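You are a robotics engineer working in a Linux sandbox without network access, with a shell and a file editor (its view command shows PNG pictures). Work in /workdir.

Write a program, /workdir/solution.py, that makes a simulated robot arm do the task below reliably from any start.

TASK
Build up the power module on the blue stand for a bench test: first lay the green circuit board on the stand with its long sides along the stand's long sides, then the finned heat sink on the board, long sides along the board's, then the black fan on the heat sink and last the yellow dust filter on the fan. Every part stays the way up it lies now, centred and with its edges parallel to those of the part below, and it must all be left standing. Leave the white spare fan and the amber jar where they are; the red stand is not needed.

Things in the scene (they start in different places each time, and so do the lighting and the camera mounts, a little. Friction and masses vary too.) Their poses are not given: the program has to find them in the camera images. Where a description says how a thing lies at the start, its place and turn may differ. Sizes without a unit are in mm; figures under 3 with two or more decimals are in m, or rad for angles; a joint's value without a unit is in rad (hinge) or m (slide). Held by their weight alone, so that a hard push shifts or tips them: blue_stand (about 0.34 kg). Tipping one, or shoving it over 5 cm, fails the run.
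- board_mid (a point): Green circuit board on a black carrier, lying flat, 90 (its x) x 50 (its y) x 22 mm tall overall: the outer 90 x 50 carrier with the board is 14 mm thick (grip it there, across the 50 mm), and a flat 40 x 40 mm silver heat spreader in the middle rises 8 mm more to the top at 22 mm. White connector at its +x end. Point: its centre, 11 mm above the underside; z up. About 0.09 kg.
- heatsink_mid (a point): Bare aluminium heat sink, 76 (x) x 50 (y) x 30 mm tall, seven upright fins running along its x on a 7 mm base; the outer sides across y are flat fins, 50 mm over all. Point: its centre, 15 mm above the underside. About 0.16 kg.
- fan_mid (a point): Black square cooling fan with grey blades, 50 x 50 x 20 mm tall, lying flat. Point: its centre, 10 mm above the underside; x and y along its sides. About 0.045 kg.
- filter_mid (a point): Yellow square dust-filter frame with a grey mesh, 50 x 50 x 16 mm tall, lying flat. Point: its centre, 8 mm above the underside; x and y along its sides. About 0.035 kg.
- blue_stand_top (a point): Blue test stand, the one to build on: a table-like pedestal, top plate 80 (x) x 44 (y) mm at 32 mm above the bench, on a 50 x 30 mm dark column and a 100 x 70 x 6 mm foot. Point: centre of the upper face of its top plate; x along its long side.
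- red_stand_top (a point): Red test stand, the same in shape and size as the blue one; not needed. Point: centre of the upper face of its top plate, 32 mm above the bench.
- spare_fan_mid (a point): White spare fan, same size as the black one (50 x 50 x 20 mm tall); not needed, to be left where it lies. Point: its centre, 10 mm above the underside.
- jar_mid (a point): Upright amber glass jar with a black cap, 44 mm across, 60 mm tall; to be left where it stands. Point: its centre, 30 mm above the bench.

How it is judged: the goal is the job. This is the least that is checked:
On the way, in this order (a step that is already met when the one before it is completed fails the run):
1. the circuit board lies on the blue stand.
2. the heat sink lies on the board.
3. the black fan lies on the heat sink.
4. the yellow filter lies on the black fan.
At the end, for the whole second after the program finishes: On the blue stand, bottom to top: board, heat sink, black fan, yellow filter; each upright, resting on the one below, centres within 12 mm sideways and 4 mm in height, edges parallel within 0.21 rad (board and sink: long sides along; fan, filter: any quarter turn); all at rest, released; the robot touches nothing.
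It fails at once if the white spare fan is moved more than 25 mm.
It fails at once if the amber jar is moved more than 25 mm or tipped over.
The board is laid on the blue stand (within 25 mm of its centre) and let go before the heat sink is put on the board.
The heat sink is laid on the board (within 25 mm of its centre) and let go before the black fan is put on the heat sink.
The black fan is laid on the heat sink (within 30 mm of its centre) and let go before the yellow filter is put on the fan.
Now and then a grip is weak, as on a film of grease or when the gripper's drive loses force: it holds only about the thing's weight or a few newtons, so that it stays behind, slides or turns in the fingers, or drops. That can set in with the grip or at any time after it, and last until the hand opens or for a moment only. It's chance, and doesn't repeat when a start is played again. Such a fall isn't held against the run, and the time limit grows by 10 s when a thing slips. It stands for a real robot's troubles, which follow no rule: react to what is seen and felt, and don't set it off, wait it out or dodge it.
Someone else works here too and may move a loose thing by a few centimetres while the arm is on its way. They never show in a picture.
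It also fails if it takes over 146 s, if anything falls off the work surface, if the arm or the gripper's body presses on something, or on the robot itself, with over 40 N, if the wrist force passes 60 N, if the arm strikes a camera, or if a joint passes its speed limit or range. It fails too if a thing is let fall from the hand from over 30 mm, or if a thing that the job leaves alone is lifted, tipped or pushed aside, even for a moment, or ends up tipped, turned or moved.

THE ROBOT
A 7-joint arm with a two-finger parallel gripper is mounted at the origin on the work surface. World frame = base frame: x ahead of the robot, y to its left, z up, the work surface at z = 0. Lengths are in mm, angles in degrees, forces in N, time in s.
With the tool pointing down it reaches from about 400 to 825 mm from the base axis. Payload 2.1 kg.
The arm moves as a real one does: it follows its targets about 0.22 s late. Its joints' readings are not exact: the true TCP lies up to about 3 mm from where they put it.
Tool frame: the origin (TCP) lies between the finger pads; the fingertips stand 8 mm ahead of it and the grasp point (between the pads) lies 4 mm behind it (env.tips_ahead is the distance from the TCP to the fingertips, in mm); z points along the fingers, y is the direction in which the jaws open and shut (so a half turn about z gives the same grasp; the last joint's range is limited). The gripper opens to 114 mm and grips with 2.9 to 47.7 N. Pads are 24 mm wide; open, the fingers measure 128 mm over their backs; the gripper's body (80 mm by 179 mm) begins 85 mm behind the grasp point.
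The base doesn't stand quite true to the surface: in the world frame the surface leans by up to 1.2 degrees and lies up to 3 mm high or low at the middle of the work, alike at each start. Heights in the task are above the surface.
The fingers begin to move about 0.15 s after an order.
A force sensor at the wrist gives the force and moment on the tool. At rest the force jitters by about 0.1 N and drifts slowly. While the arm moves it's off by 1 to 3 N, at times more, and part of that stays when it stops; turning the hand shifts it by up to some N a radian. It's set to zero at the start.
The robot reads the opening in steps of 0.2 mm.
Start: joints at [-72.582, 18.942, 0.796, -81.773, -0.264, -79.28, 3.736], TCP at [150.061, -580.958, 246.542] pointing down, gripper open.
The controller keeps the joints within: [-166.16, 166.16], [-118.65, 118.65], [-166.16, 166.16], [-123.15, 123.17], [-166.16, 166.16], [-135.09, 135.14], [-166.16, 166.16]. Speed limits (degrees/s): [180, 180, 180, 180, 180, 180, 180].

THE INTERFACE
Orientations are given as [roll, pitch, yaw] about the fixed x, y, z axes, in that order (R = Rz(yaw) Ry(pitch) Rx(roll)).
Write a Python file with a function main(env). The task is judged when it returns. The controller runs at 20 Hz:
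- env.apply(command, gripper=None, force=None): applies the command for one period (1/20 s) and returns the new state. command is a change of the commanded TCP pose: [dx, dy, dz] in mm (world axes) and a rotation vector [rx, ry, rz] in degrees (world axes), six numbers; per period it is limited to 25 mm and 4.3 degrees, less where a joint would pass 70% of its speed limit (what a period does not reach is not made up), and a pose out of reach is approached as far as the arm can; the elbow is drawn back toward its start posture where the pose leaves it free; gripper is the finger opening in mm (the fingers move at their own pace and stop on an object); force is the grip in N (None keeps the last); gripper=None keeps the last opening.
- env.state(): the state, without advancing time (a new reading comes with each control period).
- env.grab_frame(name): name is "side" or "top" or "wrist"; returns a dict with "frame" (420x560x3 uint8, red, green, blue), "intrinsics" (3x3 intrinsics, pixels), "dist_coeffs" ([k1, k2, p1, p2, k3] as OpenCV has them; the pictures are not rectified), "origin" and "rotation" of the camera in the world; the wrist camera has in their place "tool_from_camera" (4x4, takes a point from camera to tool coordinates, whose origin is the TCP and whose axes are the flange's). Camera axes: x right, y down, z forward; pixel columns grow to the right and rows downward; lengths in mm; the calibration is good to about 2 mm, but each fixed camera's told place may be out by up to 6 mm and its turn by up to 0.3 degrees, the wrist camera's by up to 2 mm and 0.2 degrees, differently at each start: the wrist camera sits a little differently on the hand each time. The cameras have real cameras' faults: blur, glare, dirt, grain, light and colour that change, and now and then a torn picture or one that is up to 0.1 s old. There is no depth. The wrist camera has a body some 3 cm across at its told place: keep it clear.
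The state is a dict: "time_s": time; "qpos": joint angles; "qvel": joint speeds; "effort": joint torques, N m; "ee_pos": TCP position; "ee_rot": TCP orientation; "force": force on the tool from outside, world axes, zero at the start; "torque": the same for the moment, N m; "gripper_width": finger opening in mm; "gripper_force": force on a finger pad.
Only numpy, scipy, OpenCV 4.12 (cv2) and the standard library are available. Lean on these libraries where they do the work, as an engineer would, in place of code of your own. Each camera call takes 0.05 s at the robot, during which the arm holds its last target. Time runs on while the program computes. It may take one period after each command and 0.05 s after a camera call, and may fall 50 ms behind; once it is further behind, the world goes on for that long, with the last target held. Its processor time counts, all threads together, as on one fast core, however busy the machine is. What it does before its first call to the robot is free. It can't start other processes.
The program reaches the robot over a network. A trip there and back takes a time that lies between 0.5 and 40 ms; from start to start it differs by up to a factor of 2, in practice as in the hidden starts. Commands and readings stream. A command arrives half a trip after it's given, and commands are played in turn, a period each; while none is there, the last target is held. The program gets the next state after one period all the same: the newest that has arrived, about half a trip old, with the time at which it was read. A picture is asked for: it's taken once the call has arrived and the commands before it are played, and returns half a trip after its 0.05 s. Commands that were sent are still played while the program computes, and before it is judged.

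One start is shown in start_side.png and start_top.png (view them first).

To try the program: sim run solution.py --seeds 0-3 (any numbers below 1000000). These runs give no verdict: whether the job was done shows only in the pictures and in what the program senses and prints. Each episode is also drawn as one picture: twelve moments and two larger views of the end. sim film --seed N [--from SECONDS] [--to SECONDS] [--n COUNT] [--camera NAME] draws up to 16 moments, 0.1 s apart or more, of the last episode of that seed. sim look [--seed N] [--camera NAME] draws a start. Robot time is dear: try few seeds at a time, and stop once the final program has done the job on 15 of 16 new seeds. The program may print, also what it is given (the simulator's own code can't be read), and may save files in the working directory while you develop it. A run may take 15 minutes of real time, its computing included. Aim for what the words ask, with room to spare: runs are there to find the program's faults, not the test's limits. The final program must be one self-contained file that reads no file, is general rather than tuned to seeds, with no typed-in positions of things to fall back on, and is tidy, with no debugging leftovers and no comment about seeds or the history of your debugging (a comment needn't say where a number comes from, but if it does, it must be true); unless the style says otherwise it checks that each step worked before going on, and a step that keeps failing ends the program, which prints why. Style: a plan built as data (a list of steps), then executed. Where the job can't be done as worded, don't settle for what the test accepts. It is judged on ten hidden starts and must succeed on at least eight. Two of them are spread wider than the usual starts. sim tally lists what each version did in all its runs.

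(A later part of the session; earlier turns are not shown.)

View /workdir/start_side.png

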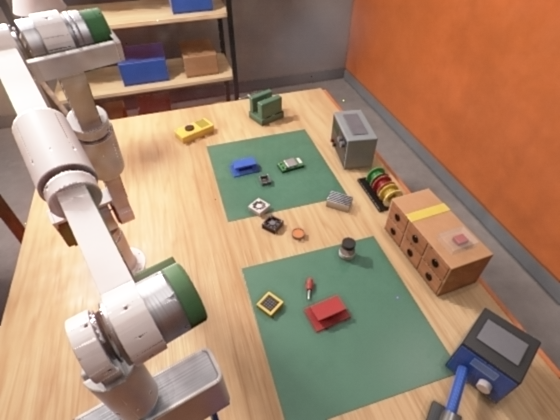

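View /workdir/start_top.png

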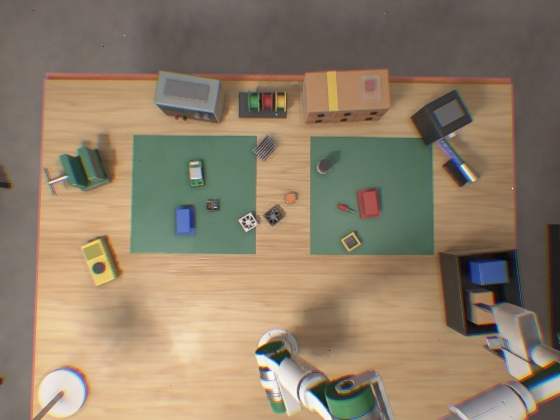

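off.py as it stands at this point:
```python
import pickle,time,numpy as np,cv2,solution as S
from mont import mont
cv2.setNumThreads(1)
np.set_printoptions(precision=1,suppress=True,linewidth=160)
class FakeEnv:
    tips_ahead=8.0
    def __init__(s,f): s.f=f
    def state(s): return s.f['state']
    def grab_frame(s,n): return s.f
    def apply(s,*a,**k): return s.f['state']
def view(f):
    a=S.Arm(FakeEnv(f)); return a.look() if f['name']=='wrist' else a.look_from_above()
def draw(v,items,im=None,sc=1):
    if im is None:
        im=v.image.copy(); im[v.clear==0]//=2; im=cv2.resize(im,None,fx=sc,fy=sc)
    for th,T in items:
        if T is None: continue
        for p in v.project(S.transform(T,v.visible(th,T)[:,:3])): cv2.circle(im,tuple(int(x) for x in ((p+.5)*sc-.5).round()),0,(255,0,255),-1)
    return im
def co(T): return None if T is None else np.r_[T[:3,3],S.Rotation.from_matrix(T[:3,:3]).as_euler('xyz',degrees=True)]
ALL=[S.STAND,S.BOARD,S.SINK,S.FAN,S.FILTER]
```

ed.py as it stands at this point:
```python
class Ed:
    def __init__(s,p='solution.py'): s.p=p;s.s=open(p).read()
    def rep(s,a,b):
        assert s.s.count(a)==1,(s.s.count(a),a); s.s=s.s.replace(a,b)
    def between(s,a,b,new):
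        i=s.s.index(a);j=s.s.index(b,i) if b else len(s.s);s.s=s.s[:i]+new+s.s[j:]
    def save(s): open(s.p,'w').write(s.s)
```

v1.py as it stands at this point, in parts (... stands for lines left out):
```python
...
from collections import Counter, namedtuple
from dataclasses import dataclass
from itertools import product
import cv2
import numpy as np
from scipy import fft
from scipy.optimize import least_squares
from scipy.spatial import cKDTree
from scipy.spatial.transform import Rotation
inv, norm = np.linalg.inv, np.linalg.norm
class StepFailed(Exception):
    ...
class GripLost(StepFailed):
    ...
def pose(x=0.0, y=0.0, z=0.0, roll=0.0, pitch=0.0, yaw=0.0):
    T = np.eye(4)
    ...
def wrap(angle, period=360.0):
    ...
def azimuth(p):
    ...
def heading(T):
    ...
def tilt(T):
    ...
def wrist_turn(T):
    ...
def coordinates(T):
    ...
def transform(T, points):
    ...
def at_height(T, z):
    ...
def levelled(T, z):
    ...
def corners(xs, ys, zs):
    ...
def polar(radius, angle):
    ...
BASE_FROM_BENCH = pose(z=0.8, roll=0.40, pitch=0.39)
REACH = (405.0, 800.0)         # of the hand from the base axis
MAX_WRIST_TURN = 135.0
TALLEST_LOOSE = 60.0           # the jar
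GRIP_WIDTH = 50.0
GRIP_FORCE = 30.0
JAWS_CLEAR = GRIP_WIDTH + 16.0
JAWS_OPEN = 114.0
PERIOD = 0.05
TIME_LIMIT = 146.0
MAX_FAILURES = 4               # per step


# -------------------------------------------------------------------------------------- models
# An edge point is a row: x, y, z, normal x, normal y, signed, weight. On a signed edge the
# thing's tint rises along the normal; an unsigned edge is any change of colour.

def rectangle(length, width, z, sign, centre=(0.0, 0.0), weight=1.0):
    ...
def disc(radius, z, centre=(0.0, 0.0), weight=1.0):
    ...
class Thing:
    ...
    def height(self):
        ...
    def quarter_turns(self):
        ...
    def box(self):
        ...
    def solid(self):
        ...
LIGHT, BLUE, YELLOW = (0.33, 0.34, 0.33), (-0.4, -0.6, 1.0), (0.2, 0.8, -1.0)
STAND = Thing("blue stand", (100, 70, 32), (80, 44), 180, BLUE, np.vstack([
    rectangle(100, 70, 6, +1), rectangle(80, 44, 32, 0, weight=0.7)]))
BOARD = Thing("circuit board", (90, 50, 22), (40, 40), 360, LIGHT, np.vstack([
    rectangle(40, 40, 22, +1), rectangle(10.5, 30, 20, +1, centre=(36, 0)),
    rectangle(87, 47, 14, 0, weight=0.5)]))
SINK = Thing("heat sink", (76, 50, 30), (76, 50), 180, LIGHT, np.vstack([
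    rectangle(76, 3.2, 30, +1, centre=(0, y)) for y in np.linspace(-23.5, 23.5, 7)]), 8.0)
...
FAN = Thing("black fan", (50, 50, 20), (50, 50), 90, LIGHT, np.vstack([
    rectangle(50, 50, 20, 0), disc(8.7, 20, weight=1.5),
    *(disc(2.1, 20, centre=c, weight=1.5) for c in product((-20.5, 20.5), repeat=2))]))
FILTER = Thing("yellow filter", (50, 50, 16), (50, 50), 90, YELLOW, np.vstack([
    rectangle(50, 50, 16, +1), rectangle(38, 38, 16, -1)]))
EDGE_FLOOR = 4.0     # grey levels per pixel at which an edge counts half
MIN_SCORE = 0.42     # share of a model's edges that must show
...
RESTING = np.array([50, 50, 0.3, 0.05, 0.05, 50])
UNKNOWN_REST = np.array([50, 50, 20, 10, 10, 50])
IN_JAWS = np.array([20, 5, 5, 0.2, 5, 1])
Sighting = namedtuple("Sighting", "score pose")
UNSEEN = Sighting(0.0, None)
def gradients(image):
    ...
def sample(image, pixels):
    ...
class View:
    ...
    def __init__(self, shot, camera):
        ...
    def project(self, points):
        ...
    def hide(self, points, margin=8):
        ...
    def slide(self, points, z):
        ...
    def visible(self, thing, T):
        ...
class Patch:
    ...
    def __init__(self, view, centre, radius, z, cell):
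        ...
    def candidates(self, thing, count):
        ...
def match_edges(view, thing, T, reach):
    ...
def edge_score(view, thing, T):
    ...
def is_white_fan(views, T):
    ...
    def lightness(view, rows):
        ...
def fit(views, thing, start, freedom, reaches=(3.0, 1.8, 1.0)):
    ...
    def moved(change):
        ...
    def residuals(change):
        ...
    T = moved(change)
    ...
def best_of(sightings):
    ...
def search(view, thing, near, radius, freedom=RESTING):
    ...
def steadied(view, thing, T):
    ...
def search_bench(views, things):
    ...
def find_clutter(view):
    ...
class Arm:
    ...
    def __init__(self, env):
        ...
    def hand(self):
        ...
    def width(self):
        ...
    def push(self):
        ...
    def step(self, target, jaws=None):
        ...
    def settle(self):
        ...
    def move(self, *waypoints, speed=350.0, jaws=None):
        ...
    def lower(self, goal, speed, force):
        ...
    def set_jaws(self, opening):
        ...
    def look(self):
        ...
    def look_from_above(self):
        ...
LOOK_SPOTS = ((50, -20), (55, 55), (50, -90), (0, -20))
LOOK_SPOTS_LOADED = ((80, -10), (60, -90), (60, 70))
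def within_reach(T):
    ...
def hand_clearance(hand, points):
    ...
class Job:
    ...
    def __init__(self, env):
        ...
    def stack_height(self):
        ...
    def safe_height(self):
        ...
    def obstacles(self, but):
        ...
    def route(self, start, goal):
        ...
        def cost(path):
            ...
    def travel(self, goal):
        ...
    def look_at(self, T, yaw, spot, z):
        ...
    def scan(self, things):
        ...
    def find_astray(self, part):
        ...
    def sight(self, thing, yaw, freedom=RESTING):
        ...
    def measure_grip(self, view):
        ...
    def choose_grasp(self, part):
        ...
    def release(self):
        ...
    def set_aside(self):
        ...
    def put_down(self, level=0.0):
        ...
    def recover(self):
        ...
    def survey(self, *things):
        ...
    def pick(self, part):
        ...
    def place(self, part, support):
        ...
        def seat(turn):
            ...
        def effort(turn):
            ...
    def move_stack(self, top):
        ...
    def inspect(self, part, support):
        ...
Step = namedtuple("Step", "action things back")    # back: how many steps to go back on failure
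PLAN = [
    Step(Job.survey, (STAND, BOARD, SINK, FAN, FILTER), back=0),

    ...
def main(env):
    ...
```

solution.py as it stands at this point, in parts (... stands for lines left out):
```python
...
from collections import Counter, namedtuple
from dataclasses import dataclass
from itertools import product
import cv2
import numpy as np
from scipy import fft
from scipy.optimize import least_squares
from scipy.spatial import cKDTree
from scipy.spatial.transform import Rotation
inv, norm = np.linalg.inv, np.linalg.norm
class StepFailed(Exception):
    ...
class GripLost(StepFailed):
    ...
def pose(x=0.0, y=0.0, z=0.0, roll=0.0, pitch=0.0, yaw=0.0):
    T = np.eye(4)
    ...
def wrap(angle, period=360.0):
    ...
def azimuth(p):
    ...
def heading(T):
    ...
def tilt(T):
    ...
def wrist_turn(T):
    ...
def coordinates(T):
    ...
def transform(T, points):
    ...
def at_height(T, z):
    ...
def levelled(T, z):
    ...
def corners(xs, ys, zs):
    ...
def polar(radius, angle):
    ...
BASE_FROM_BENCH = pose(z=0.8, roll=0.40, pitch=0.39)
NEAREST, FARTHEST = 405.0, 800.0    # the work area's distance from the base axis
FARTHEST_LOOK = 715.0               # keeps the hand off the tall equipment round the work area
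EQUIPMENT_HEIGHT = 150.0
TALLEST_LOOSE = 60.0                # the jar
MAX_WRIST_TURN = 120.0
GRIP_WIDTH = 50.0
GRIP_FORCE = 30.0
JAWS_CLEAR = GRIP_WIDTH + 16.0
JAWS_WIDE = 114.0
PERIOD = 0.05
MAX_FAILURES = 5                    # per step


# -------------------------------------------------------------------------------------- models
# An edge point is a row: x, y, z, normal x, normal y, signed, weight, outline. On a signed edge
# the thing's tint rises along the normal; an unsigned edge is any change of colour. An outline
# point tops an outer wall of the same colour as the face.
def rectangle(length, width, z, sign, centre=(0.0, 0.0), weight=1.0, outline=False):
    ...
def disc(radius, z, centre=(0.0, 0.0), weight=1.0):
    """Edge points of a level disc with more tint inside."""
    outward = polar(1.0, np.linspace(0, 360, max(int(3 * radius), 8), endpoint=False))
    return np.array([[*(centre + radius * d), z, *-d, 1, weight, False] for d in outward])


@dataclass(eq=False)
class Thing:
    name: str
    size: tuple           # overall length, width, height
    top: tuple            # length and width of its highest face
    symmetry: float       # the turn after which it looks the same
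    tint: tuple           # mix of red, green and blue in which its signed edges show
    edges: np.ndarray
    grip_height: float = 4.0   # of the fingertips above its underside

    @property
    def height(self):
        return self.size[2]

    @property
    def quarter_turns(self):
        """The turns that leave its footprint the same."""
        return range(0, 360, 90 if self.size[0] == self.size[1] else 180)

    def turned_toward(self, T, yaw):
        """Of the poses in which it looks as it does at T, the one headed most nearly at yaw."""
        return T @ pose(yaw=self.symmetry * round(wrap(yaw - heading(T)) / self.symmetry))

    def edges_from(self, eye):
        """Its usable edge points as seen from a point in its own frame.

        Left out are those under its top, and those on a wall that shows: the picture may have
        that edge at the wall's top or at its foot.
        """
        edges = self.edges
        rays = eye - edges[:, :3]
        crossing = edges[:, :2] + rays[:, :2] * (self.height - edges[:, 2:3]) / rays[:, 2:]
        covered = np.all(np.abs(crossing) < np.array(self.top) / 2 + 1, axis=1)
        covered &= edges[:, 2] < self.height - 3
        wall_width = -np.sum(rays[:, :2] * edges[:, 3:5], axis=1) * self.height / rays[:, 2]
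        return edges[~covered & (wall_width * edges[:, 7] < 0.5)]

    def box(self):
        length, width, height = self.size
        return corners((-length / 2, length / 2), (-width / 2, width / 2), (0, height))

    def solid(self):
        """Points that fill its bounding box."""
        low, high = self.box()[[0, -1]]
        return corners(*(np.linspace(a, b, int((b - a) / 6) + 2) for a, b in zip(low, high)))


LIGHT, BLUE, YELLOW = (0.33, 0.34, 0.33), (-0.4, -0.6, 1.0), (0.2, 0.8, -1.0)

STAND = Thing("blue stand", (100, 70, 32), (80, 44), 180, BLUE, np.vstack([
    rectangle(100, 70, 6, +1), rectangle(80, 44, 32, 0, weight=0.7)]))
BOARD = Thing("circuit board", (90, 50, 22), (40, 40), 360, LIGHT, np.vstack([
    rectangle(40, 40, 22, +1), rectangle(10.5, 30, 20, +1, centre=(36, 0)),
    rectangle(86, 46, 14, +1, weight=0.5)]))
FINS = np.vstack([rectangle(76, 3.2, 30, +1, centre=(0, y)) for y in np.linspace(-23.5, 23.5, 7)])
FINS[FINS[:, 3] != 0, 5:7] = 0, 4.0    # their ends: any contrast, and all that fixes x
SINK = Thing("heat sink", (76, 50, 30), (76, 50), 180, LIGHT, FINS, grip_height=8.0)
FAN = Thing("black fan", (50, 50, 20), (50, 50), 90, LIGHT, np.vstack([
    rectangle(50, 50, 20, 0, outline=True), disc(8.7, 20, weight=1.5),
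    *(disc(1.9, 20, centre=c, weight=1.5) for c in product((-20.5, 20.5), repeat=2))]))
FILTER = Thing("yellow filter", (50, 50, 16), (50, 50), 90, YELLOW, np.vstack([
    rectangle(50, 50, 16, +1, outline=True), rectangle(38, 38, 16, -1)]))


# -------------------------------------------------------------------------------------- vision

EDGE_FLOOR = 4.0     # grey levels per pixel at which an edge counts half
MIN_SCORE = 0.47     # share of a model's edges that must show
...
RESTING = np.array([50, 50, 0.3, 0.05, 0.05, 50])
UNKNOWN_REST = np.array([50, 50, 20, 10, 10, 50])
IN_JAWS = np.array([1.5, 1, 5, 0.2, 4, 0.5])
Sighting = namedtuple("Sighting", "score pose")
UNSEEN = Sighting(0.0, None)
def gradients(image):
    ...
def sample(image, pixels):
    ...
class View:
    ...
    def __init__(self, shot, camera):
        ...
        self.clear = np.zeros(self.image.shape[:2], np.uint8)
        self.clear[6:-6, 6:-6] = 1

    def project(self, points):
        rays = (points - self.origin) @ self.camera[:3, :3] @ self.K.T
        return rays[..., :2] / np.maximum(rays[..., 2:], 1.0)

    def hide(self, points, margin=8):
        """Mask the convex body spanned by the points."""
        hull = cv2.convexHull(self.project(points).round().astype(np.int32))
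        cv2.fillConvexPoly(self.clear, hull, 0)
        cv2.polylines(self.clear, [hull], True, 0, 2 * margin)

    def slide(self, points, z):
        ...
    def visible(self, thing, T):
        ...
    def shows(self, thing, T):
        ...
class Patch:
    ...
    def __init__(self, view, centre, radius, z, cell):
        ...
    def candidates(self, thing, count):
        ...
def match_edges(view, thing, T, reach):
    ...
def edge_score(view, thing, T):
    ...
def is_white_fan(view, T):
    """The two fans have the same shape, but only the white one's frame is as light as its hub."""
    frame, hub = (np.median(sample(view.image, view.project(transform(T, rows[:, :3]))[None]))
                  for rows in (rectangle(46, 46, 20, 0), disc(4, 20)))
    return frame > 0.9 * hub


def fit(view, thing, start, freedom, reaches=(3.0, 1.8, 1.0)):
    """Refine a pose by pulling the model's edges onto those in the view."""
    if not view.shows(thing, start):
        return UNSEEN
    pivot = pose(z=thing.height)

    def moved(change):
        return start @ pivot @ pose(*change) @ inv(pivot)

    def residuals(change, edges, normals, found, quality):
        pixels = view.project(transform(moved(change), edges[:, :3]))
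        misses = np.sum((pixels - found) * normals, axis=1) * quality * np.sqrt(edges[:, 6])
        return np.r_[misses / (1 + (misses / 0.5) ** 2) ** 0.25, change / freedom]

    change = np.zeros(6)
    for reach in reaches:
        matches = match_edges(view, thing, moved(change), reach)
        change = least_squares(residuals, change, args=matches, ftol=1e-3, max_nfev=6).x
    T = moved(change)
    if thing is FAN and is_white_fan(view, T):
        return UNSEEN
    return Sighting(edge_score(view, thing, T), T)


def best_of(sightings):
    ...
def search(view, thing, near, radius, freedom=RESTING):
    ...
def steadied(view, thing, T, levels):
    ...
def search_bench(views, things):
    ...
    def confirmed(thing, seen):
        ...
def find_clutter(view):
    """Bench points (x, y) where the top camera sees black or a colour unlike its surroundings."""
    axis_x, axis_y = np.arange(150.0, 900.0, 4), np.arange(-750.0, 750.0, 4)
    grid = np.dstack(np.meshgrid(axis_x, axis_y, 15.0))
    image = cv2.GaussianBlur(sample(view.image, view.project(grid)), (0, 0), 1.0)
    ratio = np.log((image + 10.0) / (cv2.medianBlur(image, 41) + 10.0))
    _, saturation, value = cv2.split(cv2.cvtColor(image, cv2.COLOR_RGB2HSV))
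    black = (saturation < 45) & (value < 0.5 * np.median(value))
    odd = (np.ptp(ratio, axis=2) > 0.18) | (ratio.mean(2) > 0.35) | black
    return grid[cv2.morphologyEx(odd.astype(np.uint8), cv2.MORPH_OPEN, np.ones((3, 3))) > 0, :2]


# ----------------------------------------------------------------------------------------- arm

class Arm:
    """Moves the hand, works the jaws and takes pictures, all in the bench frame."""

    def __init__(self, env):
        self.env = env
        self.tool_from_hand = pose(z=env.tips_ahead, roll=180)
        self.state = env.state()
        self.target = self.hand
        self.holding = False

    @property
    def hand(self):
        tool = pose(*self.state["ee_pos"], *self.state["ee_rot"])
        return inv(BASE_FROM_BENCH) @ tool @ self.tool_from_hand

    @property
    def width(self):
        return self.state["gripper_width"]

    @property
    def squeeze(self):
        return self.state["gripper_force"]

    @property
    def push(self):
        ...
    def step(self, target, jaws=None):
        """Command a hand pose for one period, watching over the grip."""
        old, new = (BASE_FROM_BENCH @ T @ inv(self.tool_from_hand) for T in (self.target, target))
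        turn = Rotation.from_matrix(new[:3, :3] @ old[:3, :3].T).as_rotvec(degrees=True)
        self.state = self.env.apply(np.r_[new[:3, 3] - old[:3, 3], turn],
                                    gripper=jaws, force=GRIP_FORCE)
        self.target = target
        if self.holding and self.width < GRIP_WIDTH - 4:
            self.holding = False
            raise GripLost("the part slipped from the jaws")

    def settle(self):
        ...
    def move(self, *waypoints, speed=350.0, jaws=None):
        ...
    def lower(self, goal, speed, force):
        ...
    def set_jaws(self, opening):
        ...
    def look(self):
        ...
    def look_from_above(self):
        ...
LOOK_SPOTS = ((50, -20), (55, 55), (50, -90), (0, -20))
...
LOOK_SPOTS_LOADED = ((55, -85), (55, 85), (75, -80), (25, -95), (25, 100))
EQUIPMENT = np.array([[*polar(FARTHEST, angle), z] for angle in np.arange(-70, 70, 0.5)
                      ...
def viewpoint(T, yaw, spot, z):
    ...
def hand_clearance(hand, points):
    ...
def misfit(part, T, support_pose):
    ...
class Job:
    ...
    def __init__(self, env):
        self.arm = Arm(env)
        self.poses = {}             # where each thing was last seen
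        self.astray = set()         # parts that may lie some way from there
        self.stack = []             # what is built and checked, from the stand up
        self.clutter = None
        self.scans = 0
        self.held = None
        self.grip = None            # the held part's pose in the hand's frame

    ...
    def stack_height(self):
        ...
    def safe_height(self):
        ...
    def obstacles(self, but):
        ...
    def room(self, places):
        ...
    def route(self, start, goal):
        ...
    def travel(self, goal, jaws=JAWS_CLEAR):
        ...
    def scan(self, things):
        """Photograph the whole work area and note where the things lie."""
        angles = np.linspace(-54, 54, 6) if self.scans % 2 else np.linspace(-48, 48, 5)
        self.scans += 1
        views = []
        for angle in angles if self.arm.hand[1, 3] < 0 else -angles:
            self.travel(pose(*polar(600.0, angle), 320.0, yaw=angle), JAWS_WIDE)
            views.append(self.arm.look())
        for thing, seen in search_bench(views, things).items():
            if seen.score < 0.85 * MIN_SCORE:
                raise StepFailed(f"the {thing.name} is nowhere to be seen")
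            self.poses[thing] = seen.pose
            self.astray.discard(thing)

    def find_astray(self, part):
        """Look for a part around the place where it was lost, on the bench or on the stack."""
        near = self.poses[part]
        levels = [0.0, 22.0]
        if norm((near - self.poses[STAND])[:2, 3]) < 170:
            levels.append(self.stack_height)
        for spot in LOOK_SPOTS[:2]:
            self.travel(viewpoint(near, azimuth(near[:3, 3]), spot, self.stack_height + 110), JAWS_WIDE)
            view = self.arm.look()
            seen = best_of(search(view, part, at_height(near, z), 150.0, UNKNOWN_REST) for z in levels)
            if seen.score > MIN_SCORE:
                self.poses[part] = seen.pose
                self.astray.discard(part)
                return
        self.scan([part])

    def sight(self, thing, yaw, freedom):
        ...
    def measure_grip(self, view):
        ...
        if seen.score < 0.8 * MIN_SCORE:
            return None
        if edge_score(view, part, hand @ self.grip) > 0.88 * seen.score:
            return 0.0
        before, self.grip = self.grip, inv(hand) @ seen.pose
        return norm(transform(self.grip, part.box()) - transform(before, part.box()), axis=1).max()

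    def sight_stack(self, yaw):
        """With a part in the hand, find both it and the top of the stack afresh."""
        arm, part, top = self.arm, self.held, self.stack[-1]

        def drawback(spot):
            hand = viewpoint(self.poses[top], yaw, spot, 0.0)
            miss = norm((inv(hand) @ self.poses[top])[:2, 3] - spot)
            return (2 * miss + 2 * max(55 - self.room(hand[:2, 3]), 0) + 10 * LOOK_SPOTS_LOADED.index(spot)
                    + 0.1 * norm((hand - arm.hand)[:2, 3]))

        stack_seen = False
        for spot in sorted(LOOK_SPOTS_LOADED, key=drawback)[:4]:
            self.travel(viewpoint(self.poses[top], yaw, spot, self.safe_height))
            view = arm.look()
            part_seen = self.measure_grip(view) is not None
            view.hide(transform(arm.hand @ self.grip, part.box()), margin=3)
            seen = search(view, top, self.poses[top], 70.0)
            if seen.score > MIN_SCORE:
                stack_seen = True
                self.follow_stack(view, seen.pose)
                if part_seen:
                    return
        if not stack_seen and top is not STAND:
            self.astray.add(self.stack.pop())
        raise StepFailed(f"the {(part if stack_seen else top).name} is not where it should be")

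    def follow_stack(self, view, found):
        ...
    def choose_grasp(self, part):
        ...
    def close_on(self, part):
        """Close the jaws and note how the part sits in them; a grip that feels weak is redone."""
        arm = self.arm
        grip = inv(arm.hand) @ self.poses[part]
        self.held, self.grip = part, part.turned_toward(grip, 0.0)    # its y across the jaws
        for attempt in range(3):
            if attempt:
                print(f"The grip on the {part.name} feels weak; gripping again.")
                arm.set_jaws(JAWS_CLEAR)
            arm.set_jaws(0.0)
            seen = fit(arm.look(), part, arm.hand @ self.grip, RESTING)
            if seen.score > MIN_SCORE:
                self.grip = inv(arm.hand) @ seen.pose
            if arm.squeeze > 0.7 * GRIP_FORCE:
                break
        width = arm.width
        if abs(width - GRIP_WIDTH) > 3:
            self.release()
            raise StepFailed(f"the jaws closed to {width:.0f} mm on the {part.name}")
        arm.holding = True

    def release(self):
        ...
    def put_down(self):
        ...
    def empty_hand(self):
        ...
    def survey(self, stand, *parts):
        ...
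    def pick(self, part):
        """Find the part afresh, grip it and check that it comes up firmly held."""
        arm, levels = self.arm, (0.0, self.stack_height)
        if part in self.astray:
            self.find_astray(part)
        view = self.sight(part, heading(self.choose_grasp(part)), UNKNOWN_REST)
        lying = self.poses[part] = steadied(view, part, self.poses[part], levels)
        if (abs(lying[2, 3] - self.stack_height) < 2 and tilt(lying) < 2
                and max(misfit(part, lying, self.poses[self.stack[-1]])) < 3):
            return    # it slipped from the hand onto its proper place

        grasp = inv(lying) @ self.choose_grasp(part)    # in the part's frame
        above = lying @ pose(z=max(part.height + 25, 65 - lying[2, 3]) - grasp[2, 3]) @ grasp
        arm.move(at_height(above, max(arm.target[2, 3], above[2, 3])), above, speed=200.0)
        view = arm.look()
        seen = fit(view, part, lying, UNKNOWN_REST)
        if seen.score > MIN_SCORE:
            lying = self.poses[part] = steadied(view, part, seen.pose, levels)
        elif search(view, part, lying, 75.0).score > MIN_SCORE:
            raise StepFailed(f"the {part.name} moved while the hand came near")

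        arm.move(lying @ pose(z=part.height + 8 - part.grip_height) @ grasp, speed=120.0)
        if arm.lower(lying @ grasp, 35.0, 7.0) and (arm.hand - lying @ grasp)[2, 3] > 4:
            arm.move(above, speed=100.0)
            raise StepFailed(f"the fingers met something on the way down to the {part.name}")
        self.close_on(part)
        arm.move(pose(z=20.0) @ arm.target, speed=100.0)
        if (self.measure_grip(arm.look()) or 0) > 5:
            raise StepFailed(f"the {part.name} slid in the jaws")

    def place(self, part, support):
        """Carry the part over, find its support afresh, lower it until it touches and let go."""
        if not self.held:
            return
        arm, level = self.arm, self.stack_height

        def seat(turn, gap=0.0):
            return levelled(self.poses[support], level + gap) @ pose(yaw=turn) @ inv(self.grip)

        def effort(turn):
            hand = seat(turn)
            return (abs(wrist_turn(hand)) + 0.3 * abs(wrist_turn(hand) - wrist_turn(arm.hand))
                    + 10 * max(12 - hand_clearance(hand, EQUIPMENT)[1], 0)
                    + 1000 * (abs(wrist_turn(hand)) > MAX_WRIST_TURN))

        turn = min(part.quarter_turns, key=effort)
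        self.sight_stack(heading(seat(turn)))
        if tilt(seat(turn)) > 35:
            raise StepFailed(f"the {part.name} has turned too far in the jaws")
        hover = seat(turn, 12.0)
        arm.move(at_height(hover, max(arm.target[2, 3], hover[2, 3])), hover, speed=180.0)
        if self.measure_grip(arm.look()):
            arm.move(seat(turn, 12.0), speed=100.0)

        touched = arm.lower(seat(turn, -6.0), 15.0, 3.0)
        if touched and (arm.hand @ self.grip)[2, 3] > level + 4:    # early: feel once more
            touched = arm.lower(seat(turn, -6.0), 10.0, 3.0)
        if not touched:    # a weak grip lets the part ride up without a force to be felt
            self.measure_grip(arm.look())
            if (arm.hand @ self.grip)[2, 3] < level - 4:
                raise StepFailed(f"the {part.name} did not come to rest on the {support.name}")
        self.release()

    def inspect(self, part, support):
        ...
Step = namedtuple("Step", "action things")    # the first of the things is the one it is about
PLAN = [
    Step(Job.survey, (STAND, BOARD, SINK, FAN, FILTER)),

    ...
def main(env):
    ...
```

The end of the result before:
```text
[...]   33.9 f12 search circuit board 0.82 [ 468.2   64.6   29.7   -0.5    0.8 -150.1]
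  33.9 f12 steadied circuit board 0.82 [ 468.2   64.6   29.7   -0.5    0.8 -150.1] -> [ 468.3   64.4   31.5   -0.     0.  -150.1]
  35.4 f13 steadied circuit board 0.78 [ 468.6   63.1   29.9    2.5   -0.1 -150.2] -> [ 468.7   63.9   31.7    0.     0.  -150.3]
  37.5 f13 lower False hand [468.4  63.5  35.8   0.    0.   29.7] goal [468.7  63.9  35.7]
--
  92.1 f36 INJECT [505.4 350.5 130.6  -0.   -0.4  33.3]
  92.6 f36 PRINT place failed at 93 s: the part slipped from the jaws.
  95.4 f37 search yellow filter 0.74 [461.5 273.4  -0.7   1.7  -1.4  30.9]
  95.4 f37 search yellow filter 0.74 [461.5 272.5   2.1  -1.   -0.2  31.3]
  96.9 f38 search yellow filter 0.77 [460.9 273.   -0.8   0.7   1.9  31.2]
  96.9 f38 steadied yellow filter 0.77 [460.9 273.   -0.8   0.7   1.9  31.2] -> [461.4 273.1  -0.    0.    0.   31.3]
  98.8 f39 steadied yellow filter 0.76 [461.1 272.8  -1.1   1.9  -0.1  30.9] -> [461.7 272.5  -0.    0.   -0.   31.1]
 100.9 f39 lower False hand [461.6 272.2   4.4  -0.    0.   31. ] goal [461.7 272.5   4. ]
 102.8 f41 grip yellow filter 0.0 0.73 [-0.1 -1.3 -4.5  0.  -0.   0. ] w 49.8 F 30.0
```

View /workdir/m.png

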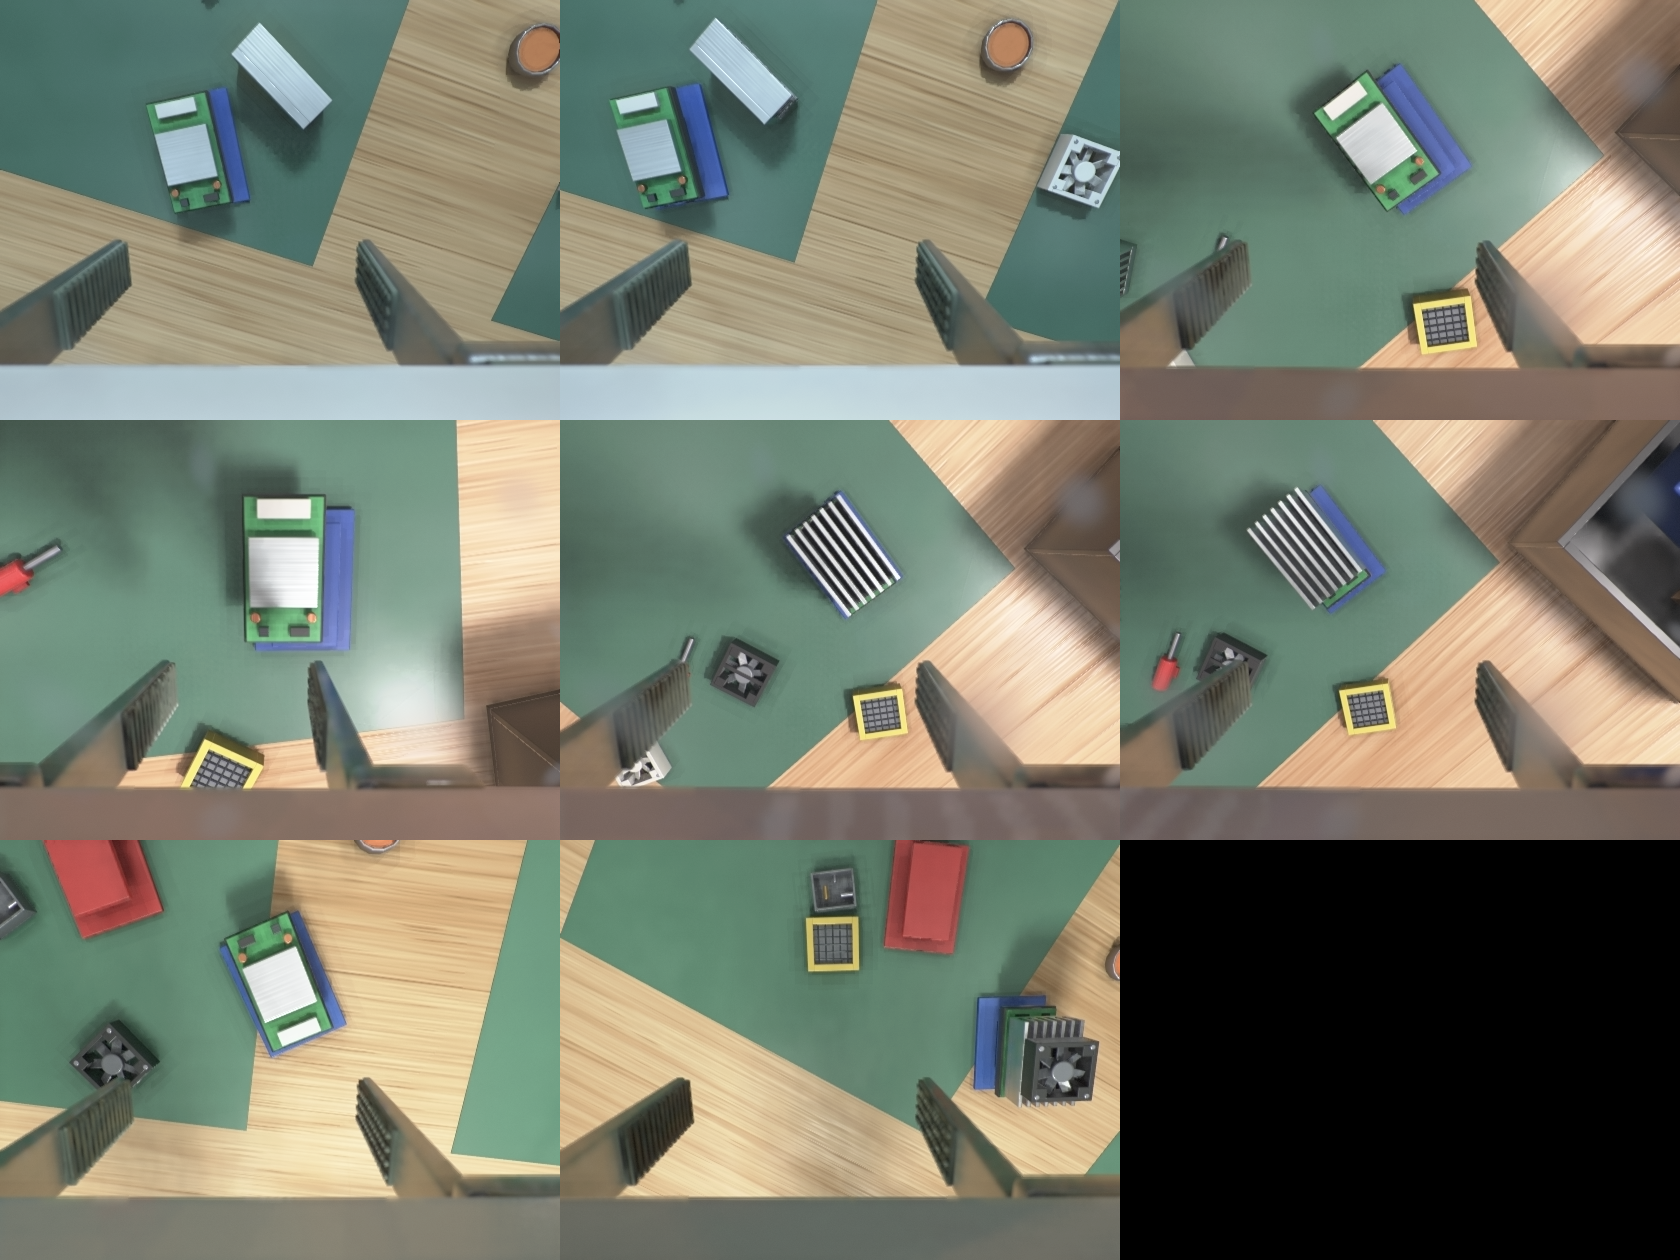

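```bash
cd /workdir; mk(){ (cat solution.py hooks.py; echo "DROPS=$2"; cat inject.py) > $1; }
mk devA.py "{'yellow filter':('to',77),'heat sink':('from',60)}"; sim run devA.py --seeds 10;  grep -A8 INJECT data/r11.txt; python3 - <<'E'
from off import *
R=pickle.load(open('data/r11.pkl','rb'));k=[int(l.split()[1][1:]) for l in R['log'] if 'INJECT' in l]
Q=pickle.load(open('data/r10.pkl','rb'))
mont([R['frames'][k[0]+1]['frame']]+[R['frames'][min(k[-1]+i,len(R['frames'])-1)]['frame'] for i in (1,2,3)]+[Q['frames'][i]['frame'] for i in (42,45)],3,'m.png')
for r in (8,10):
    R=pickle.load(open(f'data/r{r}.pkl','rb'));F=np.array([(s['time_s'],*s['force']) for s,_,_ in R['states']]);print(F[np.linalg.norm(F[:,1:],axis=1).argmax()])
E
```

View /workdir/m.png

```text
seed 10: ran (110.86 s, 5.78 s of it while the program computed)
  peaks (forces smoothed over 0.04 s; joint_speed as a share of its limit): {'wrist_N': 11.64, 'joint_speed': 0.51}
  printed:
    The circuit board lies on the blue stand, 0.7 mm off centre, turned 0.2 and tilted 0 degrees.
    place failed at 42 s: the part slipped from the jaws.
    The heat sink lies on the circuit board, 1.3 mm off centre, turned 0.1 and tilted 0 degrees.
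    The black fan lies on the heat sink, 1.1 mm off centre, turned 0.1 and tilted 0 degrees.
    place failed at 90 s: the part slipped from the jaws.
    The yellow filter lies on the black fan, 1.2 mm off centre, turned 0.4 and tilted 0 degrees.
    The power module is built.
    record 11
seed 10 drawn, picture: /workdir/pics/film_15_10.png
1 run
  41.4 f16 INJECT [412.  206.9  86.6  -0.1  -0.3  36.6]
  41.8 f16 PRINT place failed at 42 s: the part slipped from the jaws.
  43.6 f17 search heat sink 0.8 [404.6 122.1  -0.6  -0.5   0.5  18.7]
  43.6 f17 search heat sink 0.8 [404.8 122.   -0.3  -0.8   0.4  18.7]
  43.6 f17 search heat sink 0.38 [428.2  83.4  43.9 -21.3   0.8  18.7]
  45.4 f18 search heat sink 0.83 [404.7 122.7  -1.    0.1  -0.3  18.7]
  45.4 f18 steadied heat sink 0.83 [404.7 122.7  -1.    0.1  -0.3  18.7] -> [404.7 122.6  -0.2  -0.   -0.   18.7]
  46.9 f19 steadied heat sink 0.84 [404.3 122.7  -0.7   1.3   0.3  18.6] -> [404.8 122.1  -0.1   0.    0.   18.6]
  49.2 f19 lower False hand [404.7 121.9   8.4   0.    0.   18.5] goal [404.8 122.1   7.9]
--
  89.1 f36 INJECT [462.3 -81.1 126.5   0.    0.1   6.8]
  89.5 f36 PRINT place failed at 90 s: the part slipped from the jaws.
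  91.7 f37 search yellow filter 0.73 [ 528.8 -132.3   -1.7   -0.1   -1.3  -28.5]
  91.7 f37 search yellow filter 0.73 [ 528.5 -131.1    1.1    0.6   -0.1  -28.5]
  91.7 f37 search yellow filter 0.42 [521.4 -96.8  90.5   0.4   1.3 -28.5]
  94.4 f38 search yellow filter 0.76 [ 528.1 -135.4    0.3   -4.1   -4.1  -28.7]
  94.4 f38 steadied yellow filter 0.76 [ 528.1 -135.4    0.3   -4.1   -4.1  -28.7] -> [ 527.7 -134.     0.    -0.    -0.   -28.9]
  97.5 f39 steadied yellow filter 0.74 [ 528.3 -132.7    1.5   -0.7   -1.6  -28.7] -> [ 527.8 -132.    -0.    -0.    -0.   -28.7]
  99.9 f39 lower False hand [ 527.9 -132.     5.2    0.    -0.   -28.7] goal [ 527.8 -132.     4. ]
[29.6 -0.1  0.6 18. ]
[29.5 -0.6  2.8 17.2]
```

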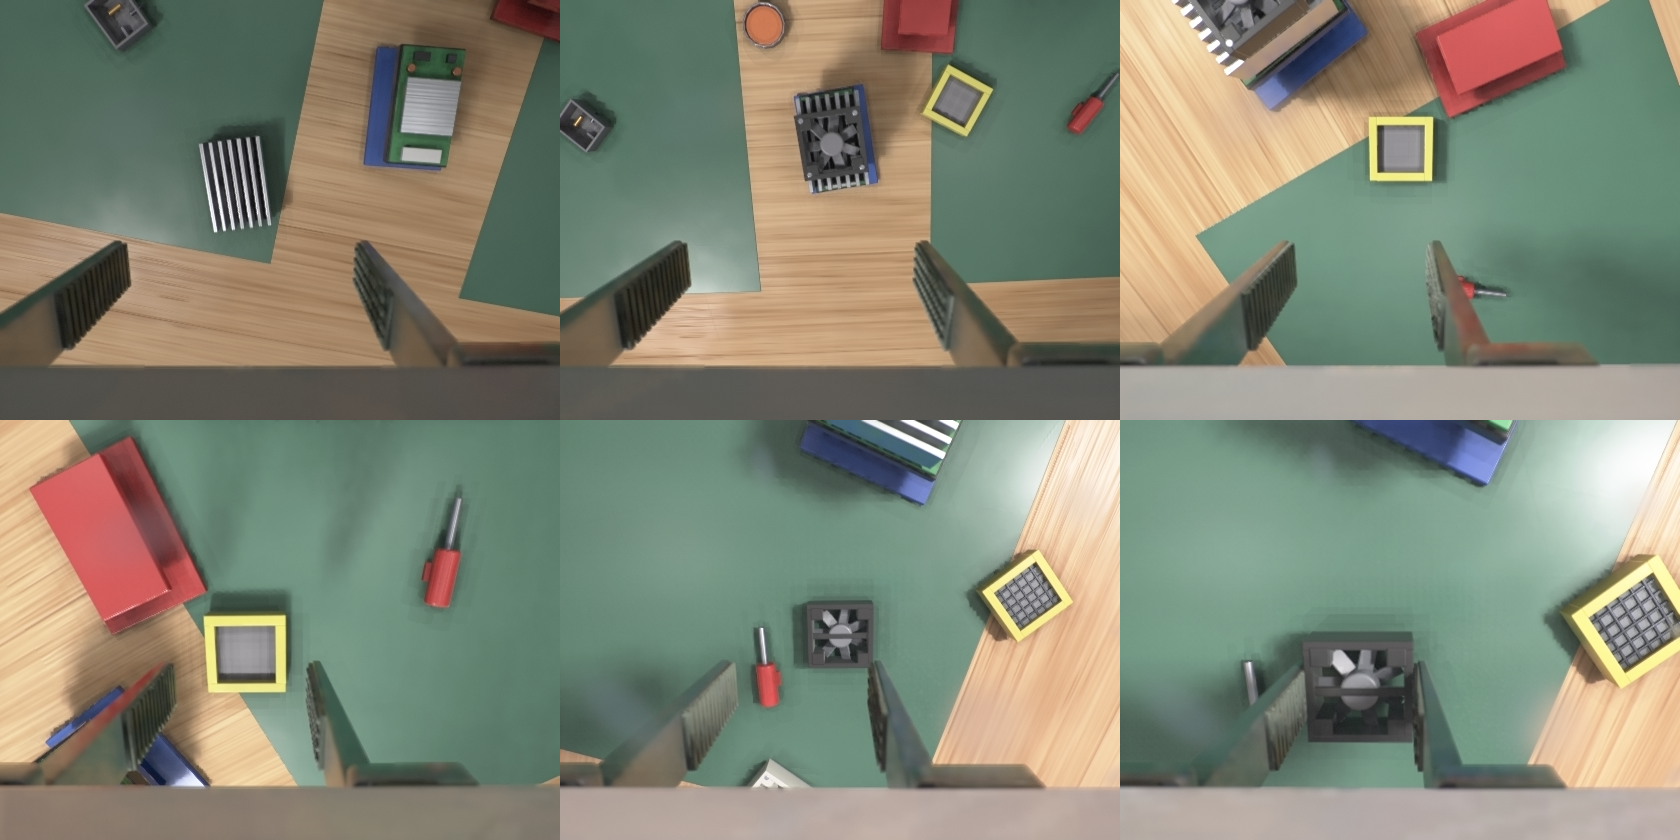

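```bash
cd /workdir; cat > t8.py <<'E'
from off import *
from itertools import product
by={t.name:t for t in ALL}
def L(v,T,P): return np.mean(S.sample(v.image,v.project(S.transform(T,P))[None]))
for name,A,B in (('black fan',S.corners((-20.5,20.5),(-20.5,20.5),[20]),S.corners((-16,16),(-23,23),[20])),('yellow filter',S.corners((-10.5,-3.5,3.5,10.5),(-10.5,-3.5,3.5,10.5),[14]),S.corners((-7,0,7),(-7,0,7),[14]))):
  for r in range(12):
    R=pickle.load(open(f'data/r{r}.pkl','rb'));last={};o=[]
    for k,n,T in R['fits']: last[k,n]=T
    for (k,n),T in last.items():
        f=R['frames'][k]
        if T is None or n!=name or f['state']['gripper_width']<55: continue
        v=view(f);o.append(round(float(L(v,T,A)/L(v,T,B)),2))
    print(name,r,o)
E
python3 t8.py
```

```text
black fan 0 [2.07, 2.07, 2.08]
black fan 1 [1.93, 2.02, 2.01]
black fan 2 [2.27, 2.34, 2.3]
black fan 3 [1.96, 1.83, 1.85]
black fan 4 [2.14, 2.23, 2.12, 2.11, 2.2, 2.0]
black fan 5 [1.96, 1.92, 1.98]
black fan 6 [2.58, 2.35, 2.49]
black fan 7 [2.1, 1.37, 2.08, 1.51, 2.11, 1.5, 2.1, 1.99, 2.14]
black fan 8 [2.17, 2.03, 2.09]
black fan 9 []
black fan 10 [2.36, 2.24, 1.08, 1.01, 1.0, 1.04, 0.99, 1.0, 1.05, 1.01, 1.06]
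black fan 11 [2.16, 2.14, 2.03]
yellow filter 0 [1.22, 1.14, 1.24]
yellow filter 1 [1.66, 1.47, 1.73]
yellow filter 2 [1.27, 1.41, 1.29]
yellow filter 3 [1.28, 1.39, 1.58]
yellow filter 4 [1.49, 1.29, 1.41]
yellow filter 5 [1.26, 1.18, 1.18]
yellow filter 6 [1.41, 1.58, 1.29]
yellow filter 7 [1.61, 1.5, 1.58]
yellow filter 8 [1.34, 1.16, 1.36, 1.31, 1.18, 1.41]
yellow filter 9 []
yellow filter 10 [1.65, 1.9, 1.82]
yellow filter 11 [1.28, 1.12, 1.45, 1.01, 0.98, 0.99]
```

```bash
cd /workdir; python3 - <<'E'
from ed import Ed
e=Ed()
e.rep("MAX_FAILURES = 5 ","MAX_FAILURES = 4 ")
e.rep('''    grip_height: float = 4.0   # of the fingertips above its underside
''','''    grip_height: float = 4.0   # of the fingertips above its underside
    marks: tuple = None        # light points, dark points and their least ratio, on top only
''')
e.rep('''repeat=2))]))
FILTER''','''repeat=2))]),
    marks=(corners((-20.5, 20.5), (-20.5, 20.5), [20]), corners((-16, 16), (-23, 23), [20]), 1.3))
FILTER''')
e.rep('''rectangle(38, 38, 16, -1)]))''','''rectangle(38, 38, 16, -1)]),
    marks=(corners((-10.5, -3.5, 3.5, 10.5), (-10.5, -3.5, 3.5, 10.5), [14]),
           corners((-7, 0, 7), (-7, 0, 7), [14]), 1.06))''')
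e.rep('''    def hide(self''','''    def lightness(self, T, points):
        """The grey level at each of some points given in the frame T."""
        return sample(self.image, self.project(transform(T, points))[None])[0].mean(1)

    def hide(self''')
e.rep('''    frame, hub = (np.median(sample(view.image, view.project(transform(T, rows[:, :3]))[None]))
''','''    frame, hub = (np.median(view.lightness(T, rows[:, :3]))
''')
e.rep('''def fit(view''','''def is_upside_down(view, thing, T):
    """Fan and filter match their models either way up; the screws and the grid are on top."""
    if thing.marks is None:
        return False
    light, dark, least_ratio = thing.marks
    return view.lightness(T, light).mean() < least_ratio * view.lightness(T, dark).mean()


def fit(view''')
e.rep('''            self.holding = False
            raise GripLost''','''            self.holding = False
            self.step(at_height(target, max(target[2, 3], self.hand[2, 3] + 5)))    # stay off it
            raise GripLost''')
e.rep('''    @property
    def squeeze(self):
        return self.state["gripper_force"]
''','''    @property
    def grips_firmly(self):
        return self.state["gripper_force"] > 0.7 * GRIP_FORCE
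''')
e.rep("if arm.squeeze > 0.7 * GRIP_FORCE:","if arm.grips_firmly:")
e.rep('''        self.stack = []  ''','''        self.fallen = set()         # parts that may have turned over
        self.stack = []  ''')
e.rep('''        near = self.poses[part]
        levels = [0.0, 22.0]''','''        self.fallen.add(part)
        near = self.poses[part]
        levels = [0.0, 22.0]''')
e.rep('is nowhere to be seen")','is nowhere to be seen the right way up")')
e.rep('''        if (abs(lying[2, 3] - self.stack_height) < 2''','''        if part in self.fallen and is_upside_down(view, part, lying):
            raise StepFailed(f"the {part.name} has landed upside down")
        if (abs(lying[2, 3] - self.stack_height) < 2''')
e.between('''        if tilt(seat(turn)) > 35:''','''        if touched and''','''        # A part that falls on the stack's edge turns over, so only a sound grip may cross it.
        if not arm.grips_firmly or (self.measure_grip(arm.look()) or 0) > 2 or tilt(seat(turn)) > 35:
            raise StepFailed(f"the grip on the {part.name} is giving way")
        hover = seat(turn, 12.0)
        arm.move(at_height(hover, max(arm.target[2, 3], hover[2, 3])), speed=250.0)
        if self.measure_grip(arm.look()):
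            arm.move(at_height(seat(turn), arm.target[2, 3]), speed=100.0)

        touched = arm.lower(seat(turn, 10.0), 50.0, 6.0) or arm.lower(seat(turn, -6.0), 15.0, 3.0)
''')
e.save()
E
cat > inject2.py <<'E'

_ap=Rec.apply;INJ=dict(job=None,weak=False)
def _apply(s,c,**k):
    j=INJ['job']
    if j and j.held is FILTER and 'weak' in TODO and j.arm.holding and norm((j.arm.hand-j.poses[j.held])[:2,3])>40: TODO.remove('weak');INJ['weak']=True;log('INJECT weak')
    if INJ['weak'] and not j.held: INJ['weak']=False
    if INJ['weak']: k['force']=5.0
    return _ap(s,c,**k)
Rec.apply=_apply
hook(Job,'__init__',lambda r,j,e:INJ.update(job=j))
def _after_stack(r,j,yaw):
    if j.held is SINK and 'knock' in TODO: INJ['true']=j.poses[BOARD];j.poses[BOARD]=j.poses[BOARD]@pose(7,6,yaw=5);log('INJECT misplace')
hook(Job,'sight_stack',_after_stack)
_inspect=Job.inspect
def inspect(j,part,support):
    _inspect(j,part,support)
    if part is SINK and 'knock' in TODO:
        TODO.remove('knock');j.poses[BOARD]=INJ['true'];j.poses[SINK]=j.poses[SINK]@inv(pose(7,6,yaw=5))
    if part is SINK and 'moved' in TODO:
        TODO.remove('moved');log('INJECT moved')
        for t in j.stack: j.poses[t]=pose(20,-22)@j.poses[t]
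PLAN=[Step(inspect,s.things) if s.action is _inspect else s for s in PLAN]
E
(cat solution.py hooks.py; echo "TODO=['knock']"; cat inject2.py) > devA.py;(cat solution.py hooks.py; echo "TODO=['moved','weak']"; cat inject2.py) > devB.py
sim run devA.py --seeds 13; sim run devB.py --seeds 20
```

```text
seed 13: ran (123.17 s, 5.87 s of it while the program computed)
  peaks (forces smoothed over 0.04 s; joint_speed as a share of its limit): {'wrist_N': 8.46, 'joint_speed': 0.42}; upsets: ['board was moved 32 mm at 17.1 s']
  printed:
    The circuit board lies on the blue stand, 1.5 mm off centre, turned 0.1 and tilted 0 degrees.
    The heat sink lies on the circuit board, 3.2 mm off centre, turned 0.0 and tilted 0 degrees.
    The grip on the black fan feels weak; gripping again.
    place failed at 63 s: the heat sink has been knocked out of place.
    The heat sink lies on the circuit board, 0.6 mm off centre, turned 0.2 and tilted 0 degrees.
    The black fan lies on the heat sink, 0.9 mm off centre, turned 0.1 and tilted 0 degrees.
    The yellow filter lies on the black fan, 1.4 mm off centre, turned 0.0 and tilted 0 degrees.
    The power module is built.
    record 12
seed 13 drawn, picture: /workdir/pics/film_16_13.png
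1 run
seed 20: ran (108.07 s, 5.09 s of it while the program computed)
  peaks (forces smoothed over 0.04 s; joint_speed as a share of its limit): {'wrist_N': 7.92, 'joint_speed': 0.4}; upsets: ['board was moved 26 mm at 17.5 s']
  printed:
    The circuit board lies on the blue stand, 0.9 mm off centre, turned 0.0 and tilted 0 degrees.
    The heat sink lies on the circuit board, 0.4 mm off centre, turned 0.3 and tilted 0 degrees.
    The black fan lies on the heat sink, 1.2 mm off centre, turned 0.1 and tilted 0 degrees.
    place failed at 84 s: the grip on the yellow filter is giving way.
    The yellow filter lies on the black fan, 1.6 mm off centre, turned 0.0 and tilted 0 degrees.
    The power module is built.
    record 13
seed 20 drawn, picture: /workdir/pics/film_17_20.png
1 run
```

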